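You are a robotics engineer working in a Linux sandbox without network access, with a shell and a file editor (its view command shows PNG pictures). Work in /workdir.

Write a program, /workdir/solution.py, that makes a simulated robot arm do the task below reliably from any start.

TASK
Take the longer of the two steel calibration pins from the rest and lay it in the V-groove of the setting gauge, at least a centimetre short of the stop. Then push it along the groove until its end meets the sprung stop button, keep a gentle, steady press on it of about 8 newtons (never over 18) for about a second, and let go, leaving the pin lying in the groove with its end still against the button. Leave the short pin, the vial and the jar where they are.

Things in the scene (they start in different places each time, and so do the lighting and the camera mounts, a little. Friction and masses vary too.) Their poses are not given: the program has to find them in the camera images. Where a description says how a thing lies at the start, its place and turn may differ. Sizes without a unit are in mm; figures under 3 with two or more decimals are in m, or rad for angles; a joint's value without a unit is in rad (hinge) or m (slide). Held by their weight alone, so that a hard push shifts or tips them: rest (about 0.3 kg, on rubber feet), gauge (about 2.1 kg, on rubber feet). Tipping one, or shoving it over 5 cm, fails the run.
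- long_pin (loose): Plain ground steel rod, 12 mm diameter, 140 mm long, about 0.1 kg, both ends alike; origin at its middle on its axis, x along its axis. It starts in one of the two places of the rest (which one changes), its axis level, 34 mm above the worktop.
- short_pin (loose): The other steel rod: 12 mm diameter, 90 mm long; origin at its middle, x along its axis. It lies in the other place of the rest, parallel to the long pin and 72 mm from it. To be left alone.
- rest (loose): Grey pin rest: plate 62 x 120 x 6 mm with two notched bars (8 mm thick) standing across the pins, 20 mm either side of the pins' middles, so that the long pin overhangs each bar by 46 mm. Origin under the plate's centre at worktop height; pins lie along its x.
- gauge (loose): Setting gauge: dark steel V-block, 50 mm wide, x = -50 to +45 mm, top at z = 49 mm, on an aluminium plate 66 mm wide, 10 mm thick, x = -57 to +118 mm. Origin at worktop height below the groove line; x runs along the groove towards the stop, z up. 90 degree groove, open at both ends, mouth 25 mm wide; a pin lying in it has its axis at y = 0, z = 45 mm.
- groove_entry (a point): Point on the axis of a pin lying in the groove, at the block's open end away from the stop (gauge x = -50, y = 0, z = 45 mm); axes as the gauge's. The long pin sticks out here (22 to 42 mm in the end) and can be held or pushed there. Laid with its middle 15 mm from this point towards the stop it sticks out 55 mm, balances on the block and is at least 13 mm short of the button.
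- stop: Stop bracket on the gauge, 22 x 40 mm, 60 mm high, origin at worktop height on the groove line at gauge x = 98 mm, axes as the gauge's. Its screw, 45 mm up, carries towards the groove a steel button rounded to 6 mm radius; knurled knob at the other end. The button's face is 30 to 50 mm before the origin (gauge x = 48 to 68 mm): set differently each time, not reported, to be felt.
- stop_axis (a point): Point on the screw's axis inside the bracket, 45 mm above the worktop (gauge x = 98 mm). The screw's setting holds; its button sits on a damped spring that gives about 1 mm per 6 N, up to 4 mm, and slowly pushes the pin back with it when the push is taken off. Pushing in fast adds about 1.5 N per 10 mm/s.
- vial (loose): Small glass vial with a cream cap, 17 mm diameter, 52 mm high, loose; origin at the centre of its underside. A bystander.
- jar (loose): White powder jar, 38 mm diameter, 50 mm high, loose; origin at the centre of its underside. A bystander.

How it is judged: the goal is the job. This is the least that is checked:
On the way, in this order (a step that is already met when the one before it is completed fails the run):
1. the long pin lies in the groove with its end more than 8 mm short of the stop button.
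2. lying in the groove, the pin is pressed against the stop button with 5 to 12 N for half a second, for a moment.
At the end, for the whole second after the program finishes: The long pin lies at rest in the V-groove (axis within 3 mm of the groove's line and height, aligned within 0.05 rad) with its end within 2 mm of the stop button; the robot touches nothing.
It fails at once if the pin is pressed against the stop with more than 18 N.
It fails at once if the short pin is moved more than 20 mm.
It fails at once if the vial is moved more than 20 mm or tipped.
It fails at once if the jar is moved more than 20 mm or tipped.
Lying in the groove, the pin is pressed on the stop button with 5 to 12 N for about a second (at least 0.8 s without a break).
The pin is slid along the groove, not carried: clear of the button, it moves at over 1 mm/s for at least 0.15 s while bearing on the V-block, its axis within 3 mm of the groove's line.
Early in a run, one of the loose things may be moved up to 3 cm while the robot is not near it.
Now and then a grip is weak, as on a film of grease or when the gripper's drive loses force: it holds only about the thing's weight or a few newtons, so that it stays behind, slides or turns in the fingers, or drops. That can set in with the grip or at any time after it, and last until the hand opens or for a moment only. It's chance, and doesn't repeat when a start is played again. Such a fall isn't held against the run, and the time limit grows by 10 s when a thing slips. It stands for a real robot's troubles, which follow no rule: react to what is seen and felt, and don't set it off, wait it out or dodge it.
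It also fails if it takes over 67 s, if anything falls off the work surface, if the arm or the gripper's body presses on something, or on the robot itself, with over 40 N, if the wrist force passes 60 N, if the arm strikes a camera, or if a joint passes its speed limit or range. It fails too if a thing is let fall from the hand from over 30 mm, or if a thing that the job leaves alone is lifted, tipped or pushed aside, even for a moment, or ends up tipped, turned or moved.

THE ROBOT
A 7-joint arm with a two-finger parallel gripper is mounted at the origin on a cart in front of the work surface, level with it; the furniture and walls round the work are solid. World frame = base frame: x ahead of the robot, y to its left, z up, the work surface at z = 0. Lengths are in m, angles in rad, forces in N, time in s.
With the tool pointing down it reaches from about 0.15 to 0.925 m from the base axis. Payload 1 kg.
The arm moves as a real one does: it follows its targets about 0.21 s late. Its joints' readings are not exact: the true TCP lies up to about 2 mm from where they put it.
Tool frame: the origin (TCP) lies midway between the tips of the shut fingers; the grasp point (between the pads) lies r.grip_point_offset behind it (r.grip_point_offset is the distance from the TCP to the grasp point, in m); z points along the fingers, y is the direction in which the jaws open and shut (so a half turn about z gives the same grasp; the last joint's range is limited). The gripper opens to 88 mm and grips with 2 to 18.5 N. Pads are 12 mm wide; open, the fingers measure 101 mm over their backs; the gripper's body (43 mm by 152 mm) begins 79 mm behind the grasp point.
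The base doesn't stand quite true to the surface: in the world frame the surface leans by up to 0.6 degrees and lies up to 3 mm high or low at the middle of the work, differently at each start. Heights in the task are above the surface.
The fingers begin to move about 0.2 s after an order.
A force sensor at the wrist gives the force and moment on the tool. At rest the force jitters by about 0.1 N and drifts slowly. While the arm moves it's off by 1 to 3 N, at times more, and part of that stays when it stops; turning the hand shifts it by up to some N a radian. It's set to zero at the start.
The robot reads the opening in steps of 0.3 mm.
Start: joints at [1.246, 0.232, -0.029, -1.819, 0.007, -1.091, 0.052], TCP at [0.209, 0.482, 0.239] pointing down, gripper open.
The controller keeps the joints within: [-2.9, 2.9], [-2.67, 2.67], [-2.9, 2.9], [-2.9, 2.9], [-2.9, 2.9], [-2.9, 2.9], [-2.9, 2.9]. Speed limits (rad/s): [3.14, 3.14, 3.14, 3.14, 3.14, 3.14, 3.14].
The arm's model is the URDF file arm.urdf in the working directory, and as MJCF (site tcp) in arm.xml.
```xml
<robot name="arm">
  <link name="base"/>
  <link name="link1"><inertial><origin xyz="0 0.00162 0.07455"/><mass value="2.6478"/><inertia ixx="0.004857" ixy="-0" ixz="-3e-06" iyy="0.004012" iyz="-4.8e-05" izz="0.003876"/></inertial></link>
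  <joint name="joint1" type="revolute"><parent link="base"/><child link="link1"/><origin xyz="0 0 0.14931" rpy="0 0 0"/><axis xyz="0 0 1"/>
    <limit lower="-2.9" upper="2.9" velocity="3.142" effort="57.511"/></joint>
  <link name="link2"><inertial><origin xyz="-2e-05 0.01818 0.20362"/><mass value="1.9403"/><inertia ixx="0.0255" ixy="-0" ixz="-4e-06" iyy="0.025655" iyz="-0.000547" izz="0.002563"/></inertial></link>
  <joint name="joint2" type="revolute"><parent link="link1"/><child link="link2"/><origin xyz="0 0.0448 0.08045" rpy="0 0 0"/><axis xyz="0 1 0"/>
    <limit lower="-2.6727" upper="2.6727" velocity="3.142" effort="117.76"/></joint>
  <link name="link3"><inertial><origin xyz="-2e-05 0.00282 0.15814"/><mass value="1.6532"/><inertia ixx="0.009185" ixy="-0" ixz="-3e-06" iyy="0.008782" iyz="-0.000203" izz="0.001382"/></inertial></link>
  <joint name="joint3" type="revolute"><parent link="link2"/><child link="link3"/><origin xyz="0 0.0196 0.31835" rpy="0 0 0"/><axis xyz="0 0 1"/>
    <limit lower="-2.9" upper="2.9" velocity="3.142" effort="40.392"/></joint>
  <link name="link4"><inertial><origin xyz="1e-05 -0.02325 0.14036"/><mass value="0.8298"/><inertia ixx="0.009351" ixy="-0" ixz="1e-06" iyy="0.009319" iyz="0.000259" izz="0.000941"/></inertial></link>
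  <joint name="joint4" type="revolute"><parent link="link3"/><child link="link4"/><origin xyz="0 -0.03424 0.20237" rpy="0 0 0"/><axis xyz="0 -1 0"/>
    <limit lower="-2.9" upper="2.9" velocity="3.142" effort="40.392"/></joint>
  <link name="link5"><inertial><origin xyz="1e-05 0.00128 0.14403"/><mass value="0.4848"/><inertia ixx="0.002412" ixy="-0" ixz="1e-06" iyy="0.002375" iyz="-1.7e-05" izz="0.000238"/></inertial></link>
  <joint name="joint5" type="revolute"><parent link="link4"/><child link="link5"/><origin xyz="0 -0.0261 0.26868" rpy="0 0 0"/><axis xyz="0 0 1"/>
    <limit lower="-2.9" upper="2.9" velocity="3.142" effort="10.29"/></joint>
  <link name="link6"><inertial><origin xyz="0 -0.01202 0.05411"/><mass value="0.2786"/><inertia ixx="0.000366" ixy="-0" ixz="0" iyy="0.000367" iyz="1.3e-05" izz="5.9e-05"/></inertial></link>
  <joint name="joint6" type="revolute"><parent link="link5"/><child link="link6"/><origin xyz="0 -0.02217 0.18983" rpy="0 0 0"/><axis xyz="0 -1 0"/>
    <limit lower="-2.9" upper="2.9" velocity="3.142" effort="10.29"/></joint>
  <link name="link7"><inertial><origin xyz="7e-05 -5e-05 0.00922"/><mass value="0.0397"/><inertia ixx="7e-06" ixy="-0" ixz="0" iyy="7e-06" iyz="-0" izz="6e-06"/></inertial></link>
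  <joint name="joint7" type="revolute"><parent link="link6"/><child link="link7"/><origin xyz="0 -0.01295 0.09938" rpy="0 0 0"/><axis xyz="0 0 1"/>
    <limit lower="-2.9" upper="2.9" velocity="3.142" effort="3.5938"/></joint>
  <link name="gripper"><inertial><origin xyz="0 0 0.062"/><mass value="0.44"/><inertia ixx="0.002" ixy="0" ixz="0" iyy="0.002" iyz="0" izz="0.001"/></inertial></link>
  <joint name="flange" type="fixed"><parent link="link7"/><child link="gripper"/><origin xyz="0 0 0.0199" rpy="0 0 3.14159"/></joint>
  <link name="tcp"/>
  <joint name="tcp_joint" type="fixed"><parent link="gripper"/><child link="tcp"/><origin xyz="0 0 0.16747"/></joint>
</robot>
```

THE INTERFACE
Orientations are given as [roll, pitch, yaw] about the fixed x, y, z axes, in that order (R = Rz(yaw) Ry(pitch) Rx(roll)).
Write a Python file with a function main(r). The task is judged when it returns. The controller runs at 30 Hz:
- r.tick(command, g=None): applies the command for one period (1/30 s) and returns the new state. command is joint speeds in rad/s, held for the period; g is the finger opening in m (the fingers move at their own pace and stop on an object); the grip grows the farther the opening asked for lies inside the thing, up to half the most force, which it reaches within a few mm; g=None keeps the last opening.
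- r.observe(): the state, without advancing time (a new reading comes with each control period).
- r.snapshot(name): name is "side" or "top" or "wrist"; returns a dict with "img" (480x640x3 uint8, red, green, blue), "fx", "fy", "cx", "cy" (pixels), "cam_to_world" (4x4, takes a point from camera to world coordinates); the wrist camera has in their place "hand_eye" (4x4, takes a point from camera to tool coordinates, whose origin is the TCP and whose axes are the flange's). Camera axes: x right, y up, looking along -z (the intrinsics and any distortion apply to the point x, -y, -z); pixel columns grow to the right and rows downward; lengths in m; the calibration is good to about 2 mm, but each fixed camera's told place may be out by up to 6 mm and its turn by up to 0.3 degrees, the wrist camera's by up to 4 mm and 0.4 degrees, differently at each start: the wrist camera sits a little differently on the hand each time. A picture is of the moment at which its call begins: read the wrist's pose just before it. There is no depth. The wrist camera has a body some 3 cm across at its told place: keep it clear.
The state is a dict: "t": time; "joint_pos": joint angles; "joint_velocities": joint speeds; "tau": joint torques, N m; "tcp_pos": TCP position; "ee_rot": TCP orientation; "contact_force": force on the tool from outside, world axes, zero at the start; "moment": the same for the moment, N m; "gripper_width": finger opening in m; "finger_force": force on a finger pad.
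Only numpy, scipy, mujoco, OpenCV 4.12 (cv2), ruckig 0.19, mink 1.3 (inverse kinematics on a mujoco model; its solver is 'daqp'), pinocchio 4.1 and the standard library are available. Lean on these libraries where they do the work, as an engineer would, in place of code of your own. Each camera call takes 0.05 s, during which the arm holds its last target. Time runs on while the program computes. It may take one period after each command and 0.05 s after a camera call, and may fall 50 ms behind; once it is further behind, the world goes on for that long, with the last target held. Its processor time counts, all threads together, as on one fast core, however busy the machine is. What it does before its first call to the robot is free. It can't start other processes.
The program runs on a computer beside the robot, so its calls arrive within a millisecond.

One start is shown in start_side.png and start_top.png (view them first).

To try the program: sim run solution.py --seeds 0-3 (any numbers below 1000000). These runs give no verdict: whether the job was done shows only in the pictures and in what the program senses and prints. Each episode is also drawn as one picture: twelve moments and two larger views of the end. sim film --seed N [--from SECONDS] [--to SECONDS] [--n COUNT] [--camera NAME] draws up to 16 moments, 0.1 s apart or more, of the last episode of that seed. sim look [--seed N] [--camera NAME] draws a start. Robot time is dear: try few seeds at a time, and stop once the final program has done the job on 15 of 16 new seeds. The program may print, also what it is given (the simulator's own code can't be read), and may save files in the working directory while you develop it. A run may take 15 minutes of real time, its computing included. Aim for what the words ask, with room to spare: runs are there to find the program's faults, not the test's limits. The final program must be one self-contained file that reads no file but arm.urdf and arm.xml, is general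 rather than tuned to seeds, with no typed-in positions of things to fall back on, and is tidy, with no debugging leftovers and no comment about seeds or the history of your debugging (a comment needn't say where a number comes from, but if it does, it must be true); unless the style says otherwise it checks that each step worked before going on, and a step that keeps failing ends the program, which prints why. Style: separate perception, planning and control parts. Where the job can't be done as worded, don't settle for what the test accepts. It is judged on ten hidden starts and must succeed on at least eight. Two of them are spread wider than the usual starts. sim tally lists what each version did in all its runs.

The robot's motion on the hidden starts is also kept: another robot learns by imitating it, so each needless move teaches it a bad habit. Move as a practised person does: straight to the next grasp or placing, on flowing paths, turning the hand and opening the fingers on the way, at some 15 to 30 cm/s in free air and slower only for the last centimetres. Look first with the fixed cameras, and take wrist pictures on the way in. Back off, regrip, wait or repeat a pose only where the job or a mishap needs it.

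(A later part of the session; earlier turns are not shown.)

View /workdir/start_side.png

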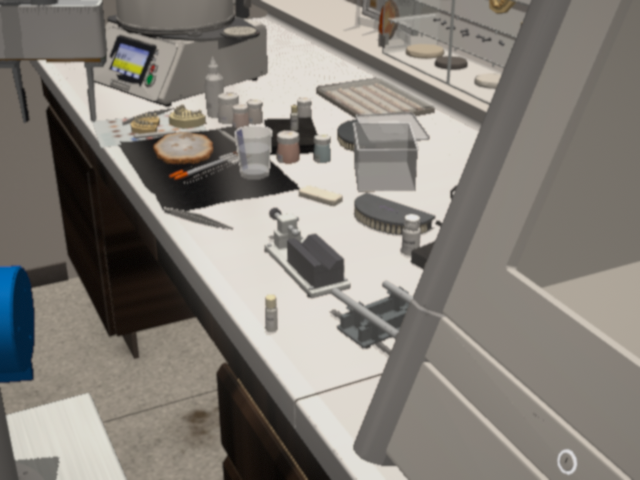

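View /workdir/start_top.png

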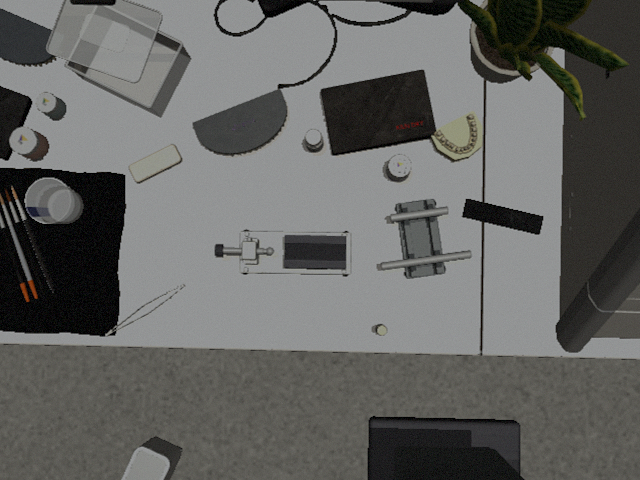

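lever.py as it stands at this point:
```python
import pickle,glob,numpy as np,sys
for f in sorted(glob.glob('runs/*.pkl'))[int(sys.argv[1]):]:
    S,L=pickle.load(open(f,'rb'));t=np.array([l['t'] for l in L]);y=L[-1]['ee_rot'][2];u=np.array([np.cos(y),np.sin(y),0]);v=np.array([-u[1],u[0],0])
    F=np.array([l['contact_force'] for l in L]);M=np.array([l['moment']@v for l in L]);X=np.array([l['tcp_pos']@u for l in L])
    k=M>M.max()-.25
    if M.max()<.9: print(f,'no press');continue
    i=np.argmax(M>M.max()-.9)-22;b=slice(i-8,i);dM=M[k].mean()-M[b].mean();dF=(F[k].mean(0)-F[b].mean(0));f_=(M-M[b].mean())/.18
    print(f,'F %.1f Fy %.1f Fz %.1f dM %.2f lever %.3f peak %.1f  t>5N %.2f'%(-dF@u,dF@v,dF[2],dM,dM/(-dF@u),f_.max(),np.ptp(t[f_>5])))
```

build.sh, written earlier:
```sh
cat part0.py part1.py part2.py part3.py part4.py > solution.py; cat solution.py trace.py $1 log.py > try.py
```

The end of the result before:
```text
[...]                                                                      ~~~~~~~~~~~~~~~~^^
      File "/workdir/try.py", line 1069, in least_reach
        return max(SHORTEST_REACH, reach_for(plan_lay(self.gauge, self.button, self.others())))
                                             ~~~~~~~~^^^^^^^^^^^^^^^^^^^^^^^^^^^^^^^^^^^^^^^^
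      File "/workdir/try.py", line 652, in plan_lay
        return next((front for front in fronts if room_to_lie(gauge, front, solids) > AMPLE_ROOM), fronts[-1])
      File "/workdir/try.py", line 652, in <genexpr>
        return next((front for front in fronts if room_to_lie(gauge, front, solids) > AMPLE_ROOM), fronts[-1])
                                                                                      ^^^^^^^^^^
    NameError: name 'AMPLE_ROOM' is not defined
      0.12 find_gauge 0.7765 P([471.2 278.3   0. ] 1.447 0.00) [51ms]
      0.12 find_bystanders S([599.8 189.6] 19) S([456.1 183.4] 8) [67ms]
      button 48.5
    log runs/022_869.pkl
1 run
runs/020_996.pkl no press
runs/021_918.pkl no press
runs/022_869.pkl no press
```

```bash
cd /workdir; wc -l part*.py; grep -n "AMPLE_ROOM\|MAX_WRIST_TURN\|LONGEST" part2.py; grep -c "" solution.py; grep -n "^def \|^class \|    def " solution.py | awk '{print $2,$3}' | sort | uniq -d
```

```text
  123 part0.py
  451 part1.py
  141 part2.py
  151 part3.py
  498 part4.py
 1364 total
10:MAX_WRIST_TURN = 2.6
78:    return next((front for front in fronts if room_to_lie(gauge, front, solids) > AMPLE_ROOM), fronts[-1])
85:    for shift in np.arange(4 * MM, LONGEST_SHIFT, 2 * MM):
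86:        if room_to_lie(gauge.shifted(shift), button - USUAL_GAP, solids) > AMPLE_ROOM + 1 * MM:
95:        if abs(wrap(way.yaw - np.arctan2(way.pos[1], way.pos[0]))) > MAX_WRIST_TURN:
1364
def __init__(self,
def outline(_,
def outline(eye,
```

```bash
cd /workdir; sed -i 's/^MAX_WRIST_TURN = 2.6/AMPLE_ROOM, LEAST_ROOM = 4 * MM, 1.5 * MM                          # from the laid pin to other things\nLONGEST_SHIFT = 36 * MM\nMAX_WRIST_TURN = 2.6/' part2.py
cat > lint.py <<'E'
import ast,builtins,re
s=open('solution.py').read();t=ast.parse(s)
D=set(dir(builtins));U=set()
for n in ast.walk(t):
    if isinstance(n,ast.Name): (U if isinstance(n.ctx,ast.Load) else D).add(n.id)
    elif isinstance(n,(ast.FunctionDef,ast.ClassDef)): D.add(n.name)
    elif isinstance(n,ast.arg): D.add(n.arg)
    elif isinstance(n,ast.alias): D.add(n.asname or n.name)
    elif isinstance(n,ast.ExceptHandler): D.add(n.name)
A={n.attr for n in ast.walk(t) if isinstance(n,ast.Attribute)}
print('undefined',U-D,'unused',D-U-A-set(dir(builtins)),'long',[i+1 for i,l in enumerate(s.split('\n')) if len(l)>124])
E
echo "python3 lint.py" >> build.sh; sh build.sh; sim run try.py --seeds 16-17 | grep -v "calibrate\|survey_\|held_pin"; sim run try.py --seeds 98 | grep -v "calibrate\|survey_\|held_pin";  python3 lever.py 23
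```

```text
undefined set() unused {'main', '_', 'JAR_HEIGHT', '__init__'} long [537, 961, 1076, 1294]
seed 16: ran (22.91 s, 0.39 s of it while the program computed)
  peaks (forces smoothed over 0.04 s; joint_speed as a share of its limit): {'wrist_N': 12.73, 'joint_speed': 0.2}
  printed:
      0.12 find_gauge 0.8392 P([595.3 271.8   0. ] 1.478 0.00) [47ms]
      0.12 find_bystanders S([581.8 152.8] 19) S([449.3 232.8] 8) S([685.6  57.8] 8) [72ms]
      button 59.0
      2.96 find_pin 0.6217 P([404.2 147.9  37.7] 1.548 0.00) [68ms]
      3.14 find_pin 0.7627 P([404.6 147.9  37.5] 1.547 0.00) [56ms]
      3.92 find_gauge 0.8351 P([588.3 254.4   0. ] 1.476 0.00) [20ms]
      3.92 find_bystanders S([580.8 152.8] 19) S([449.5 232.8] 8) S([682.   62.8] 8) [31ms]
      3.92 plan_shift 0.0200 [8ms]
      5.78 find_gauge 0.6374 P([589.9 259.2   2.5] 1.473 0.00) [11ms]
      5.96 find_gauge 0.6392 P([589.9 259.3   2.5] 1.473 0.00) [15ms]
      5.96 plan_shift 0.0200 [4ms]
    9.1 s: there was no room for the pin behind the groove, so the gauge was slid forward
      10.64 find_pin 0.4855 P([403.9 152.2  33.5] 1.542 0.00) [35ms]
      10.86 find_pin 0.7323 P([404.6 148.   37.4] 1.547 0.00) [20ms]
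      10.97 find_pin 0.7450 P([404.6 148.   37.5] 1.548 0.00) [48ms]
      11.72 find_gauge 0.8369 P([592.8 280.4   0. ] 1.480 0.00) [16ms]
      11.72 find_bystanders S([581.2 152.7] 19) S([449.9 233.9] 8) S([683.7  58.9] 8) [32ms]
      11.72 plan_shift 0.0000 [0ms]
      13.97 find_gauge 0.5734 P([595.  284.5   0.8] 1.478 0.00) [15ms]
      14.22 find_gauge 0.7008 P([594.4 285.3   2.2] 1.476 0.00) [20ms]
      14.57 find_gauge 0.6166 P([594.3 285.3   2.3] 1.477 0.00) [7ms]
      15.72 plan_push H(53.2 6.5 0.000) True [1ms]
      16.12 find_gauge 0.5503 P([594.4 285.1   2.2] 1.478 0.00) [4ms]
      16.12 find_pin 0.7262 P([591.7 256.5  47.2] 1.479 0.00) [15ms]
      16.12 .measure_front 0.0413 [31ms]
      19.74 find_gauge 0.5422 P([594.3 285.3   2.4] 1.478 0.00) [11ms]
      19.74 find_pin 0.6719 P([593.7 277.2  47.4] 1.481 0.00) [19ms]
      19.74 .measure_front 0.0619 [41ms]
      21.56 find_gauge 0.6202 P([594.2 285.4   2.1] 1.478 0.00) [8ms]
      21.56 find_pin 0.7824 P([593.3 275.8  47.1] 1.478 0.00) [27ms]
      21.56 .measure_front 0.0603 [47ms]
    21.6 s: done, the pin lies in the groove against the button
    log runs/024_996.pkl
seed 17: ran (18.49 s, 0.29 s of it while the program computed)
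  peaks (forces smoothed over 0.04 s; joint_speed as a share of its limit): {'wrist_N': 7.94, 'joint_speed': 0.25}
  printed:
      0.12 find_gauge 0.8132 P([496.4 265.2   0. ] 1.490 0.00) [47ms]
      0.12 find_bystanders S([630.2 199.1] 19) S([406.5 235.4] 8) [67ms]
      button 51.5
      3.02 find_pin 0.6734 P([437.4 108.2  33.6] 1.761 0.00) [35ms]
      3.44 find_pin 0.7594 P([437.8 108.7  34. ] 1.762 0.00) [36ms]
      4.19 find_gauge 0.8172 P([497.  248.4   0. ] 1.488 0.00) [28ms]
      4.19 find_bystanders S([630.4 198.7] 19) S([406.7 234.9] 8) [51ms]
      4.19 plan_shift 0.0320 [12ms]
      5.78 find_gauge 0.6245 P([502.4 245.6   1.4] 1.479 0.00) [11ms]
      6.09 find_gauge 0.6498 P([502.5 245.6   1.5] 1.478 0.00) [11ms]
      6.09 plan_shift 0.0000 [0ms]
    6.1 s: there was no room for the pin behind the groove, so the gauge was slid forward
      6.91 find_pin 0.5456 P([437.3 108.9  33.8] 1.764 0.00) [23ms]
      7.12 find_pin 0.7560 P([437.7 108.8  34. ] 1.762 0.00) [24ms]
      7.88 find_gauge 0.8330 P([497.1 248.4   0. ] 1.489 0.00) [23ms]
      7.88 find_bystanders S([630.4 199.6] 19) S([406.6 234.6] 8) [47ms]
      7.88 plan_shift 0.0000 [4ms]
      9.57 find_gauge 0.0000 P([502.6 280.8   1.2] 1.580 0.00) [19ms]
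      9.82 find_gauge 0.6193 P([502.6 245.6   1.3] 1.479 0.00) [8ms]
      10.18 find_gauge 0.6514 P([502.5 245.7   1.8] 1.478 0.00) [24ms]
      10.56 find_gauge 0.6171 P([502.4 245.6   1.5] 1.478 0.00) [4ms]
      11.84 plan_push H(76.0 5.0 0.000) False [0ms]
      12.47 find_gauge 0.5504 P([502.8 245.6   1.4] 1.477 0.00) [7ms]
      12.47 find_pin 0.7495 P([500.1 216.2  46.4] 1.481 0.00) [21ms]
      12.47 .measure_front 0.0405 [37ms]
      15.69 find_gauge 0.5462 P([502.7 245.6   1.4] 1.477 0.00) [7ms]
      15.69 find_pin 0.6790 P([501.3 230.   46.4] 1.480 0.00) [13ms]
      15.69 .measure_front 0.0543 [28ms]
      17.14 find_gauge 0.6503 P([502.8 245.6   1.3] 1.478 0.00) [7ms]
      17.14 find_pin 0.6114 P([501.2 228.9  46.3] 1.480 0.00) [19ms]
      17.14 .measure_front 0.0533 [35ms]
    17.1 s: done, the pin lies in the groove against the button
    log runs/023_918.pkl
seed 16 drawn, picture: /workdir/pics/film_28_16.png
seed 17 drawn, picture: /workdir/pics/film_28_17.png
2 run
seed 98: ran (18.47 s, 0.08 s of it while the program computed)
  peaks (forces smoothed over 0.04 s; joint_speed as a share of its limit): {'wrist_N': 6.95, 'joint_speed': 0.21}
  printed:
      0.12 find_gauge 0.7765 P([471.2 278.3   0. ] 1.447 0.00) [12ms]
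      0.12 find_bystanders S([599.8 189.6] 19) S([456.1 183.4] 8) [27ms]
      button 48.5
      2.98 find_pin 0.7795 P([440.2  70.   32.8] 1.479 0.00) [36ms]
      3.13 find_pin 0.7426 P([440.5  70.1  33. ] 1.481 0.00) [43ms]
      3.85 find_gauge 0.7382 P([448.7 291.6   0. ] 1.449 0.00) [48ms]
      3.85 find_bystanders S([599.8 189.8] 19) S([456.1 183.6] 8) [75ms]
      3.85 plan_shift 0.0000 [0ms]
      5.98 find_gauge 0.6178 P([447.  293.6  -0.5] 1.438 0.00) [28ms]
      6.20 find_gauge 0.6284 P([446.8 293.5  -0.4] 1.438 0.00) [15ms]
      6.62 find_gauge 0.6038 P([446.8 293.5  -0.3] 1.439 0.00) [12ms]
      7.83 plan_push H(42.5 6.5 0.000) True [2ms]
      7.87 find_gauge 0.5243 P([446.8 293.2  -0.6] 1.439 0.00) [12ms]
      7.87 find_pin 0.7030 P([442.2 257.4  44.4] 1.437 0.00) [23ms]
      7.87 .measure_front 0.0339 [49ms]
      10.38 find_gauge 0.5308 P([446.7 293.4  -0.5] 1.439 0.00) [7ms]
      10.38 find_pin 0.7043 P([443.9 271.1  44.5] 1.435 0.00) [15ms]
      10.38 .measure_front 0.0476 [31ms]
    10.4 s: the press on the button did not build up or did not last
      10.38 plan_push H(42.5 6.5 0.000) True [0ms]
      10.47 find_gauge 0.5361 P([446.7 293.4  -0.5] 1.439 0.00) [8ms]
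      10.47 find_pin 0.7020 P([443.9 271.1  44.5] 1.435 0.00) [23ms]
      10.47 .measure_front 0.0476 [42ms]
      11.32 find_gauge 0.5466 P([446.7 293.4  -0.4] 1.438 0.00) [4ms]
      11.32 find_pin 0.7002 P([443.2 264.9  44.6] 1.434 0.00) [15ms]
      11.32 .measure_front 0.0413 [29ms]
    11.3 s: the press on the button did not build up or did not last
      11.32 plan_push H(42.5 6.5 0.000) True [0ms]
      11.40 find_gauge 0.5439 P([446.7 293.4  -0.4] 1.438 0.00) [11ms]
      11.40 find_pin 0.6994 P([443.2 264.9  44.6] 1.434 0.00) [24ms]
      11.40 .measure_front 0.0413 [47ms]
      13.38 find_gauge 0.5206 P([446.7 293.4  -0.5] 1.439 0.00) [3ms]
      13.38 find_pin 0.6850 P([444.2 273.6  44.5] 1.436 0.00) [15ms]
      13.38 .measure_front 0.0500 [29ms]
    13.4 s: the press on the button did not build up or did not last
      13.38 plan_push H(42.5 6.5 0.000) True [0ms]
      13.47 find_gauge 0.5214 P([446.7 293.4  -0.5] 1.439 0.00) [11ms]
      13.47 find_pin 0.6979 P([444.1 273.5  44.5] 1.438 0.00) [20ms]
      13.47 .measure_front 0.0500 [46ms]
      14.32 find_gauge 0.5461 P([446.7 293.4  -0.4] 1.438 0.00) [11ms]
      14.32 find_pin 0.6868 P([443.7 269.1  44.6] 1.435 0.00) [24ms]
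      14.32 .measure_front 0.0456 [46ms]
    14.3 s: the press on the button did not build up or did not last
      14.32 plan_push H(42.5 6.5 0.000) True [0ms]
      14.40 find_gauge 0.5449 P([446.7 293.4  -0.4] 1.440 0.00) [8ms]
      14.40 find_pin 0.7009 P([443.7 269.1  44.6] 1.435 0.00) [20ms]
      14.40 .measure_front 0.0456 [39ms]
      16.18 find_gauge 0.5247 P([446.7 293.4  -0.5] 1.439 0.00) [8ms]
      16.18 find_pin 0.6955 P([444.1 273.6  44.5] 1.437 0.00) [23ms]
      16.18 .measure_front 0.0500 [43ms]
    16.2 s: the press on the button did not build up or did not last
      16.18 plan_push H(42.5 6.5 0.000) True [0ms]
      16.27 find_gauge 0.5208 P([446.7 293.4  -0.5] 1.439 0.00) [7ms]
      16.27 find_pin 0.7047 P([444.1 273.6  44.5] 1.438 0.00) [20ms]
      16.27 .measure_front 0.0500 [36ms]
      17.12 find_gauge 0.5508 P([446.7 293.4  -0.4] 1.439 0.00) [11ms]
      17.12 find_pin 0.7305 P([443.9 270.7  44.6] 1.435 0.00) [35ms]
      17.12 .measure_front 0.0472 [65ms]
    17.1 s: the press on the button did not build up or did not last
    17.1 s: stopped, because still not done after 6 tries
    log runs/025_869.pkl
seed 98 drawn, picture: /workdir/pics/film_29_98.png
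1 run
runs/023_918.pkl F 7.0 Fy -0.3 Fz 1.1 dM 1.32 lever 0.187 peak 7.5  t>5N 1.62
runs/024_996.pkl F 10.7 Fy 2.5 Fz 5.2 dM 1.89 lever 0.177 peak 11.0  t>5N 12.95
runs/025_869.pkl F 5.2 Fy -0.3 Fz 1.8 dM 0.94 lever 0.182 peak 6.1  t>5N 0.63
```

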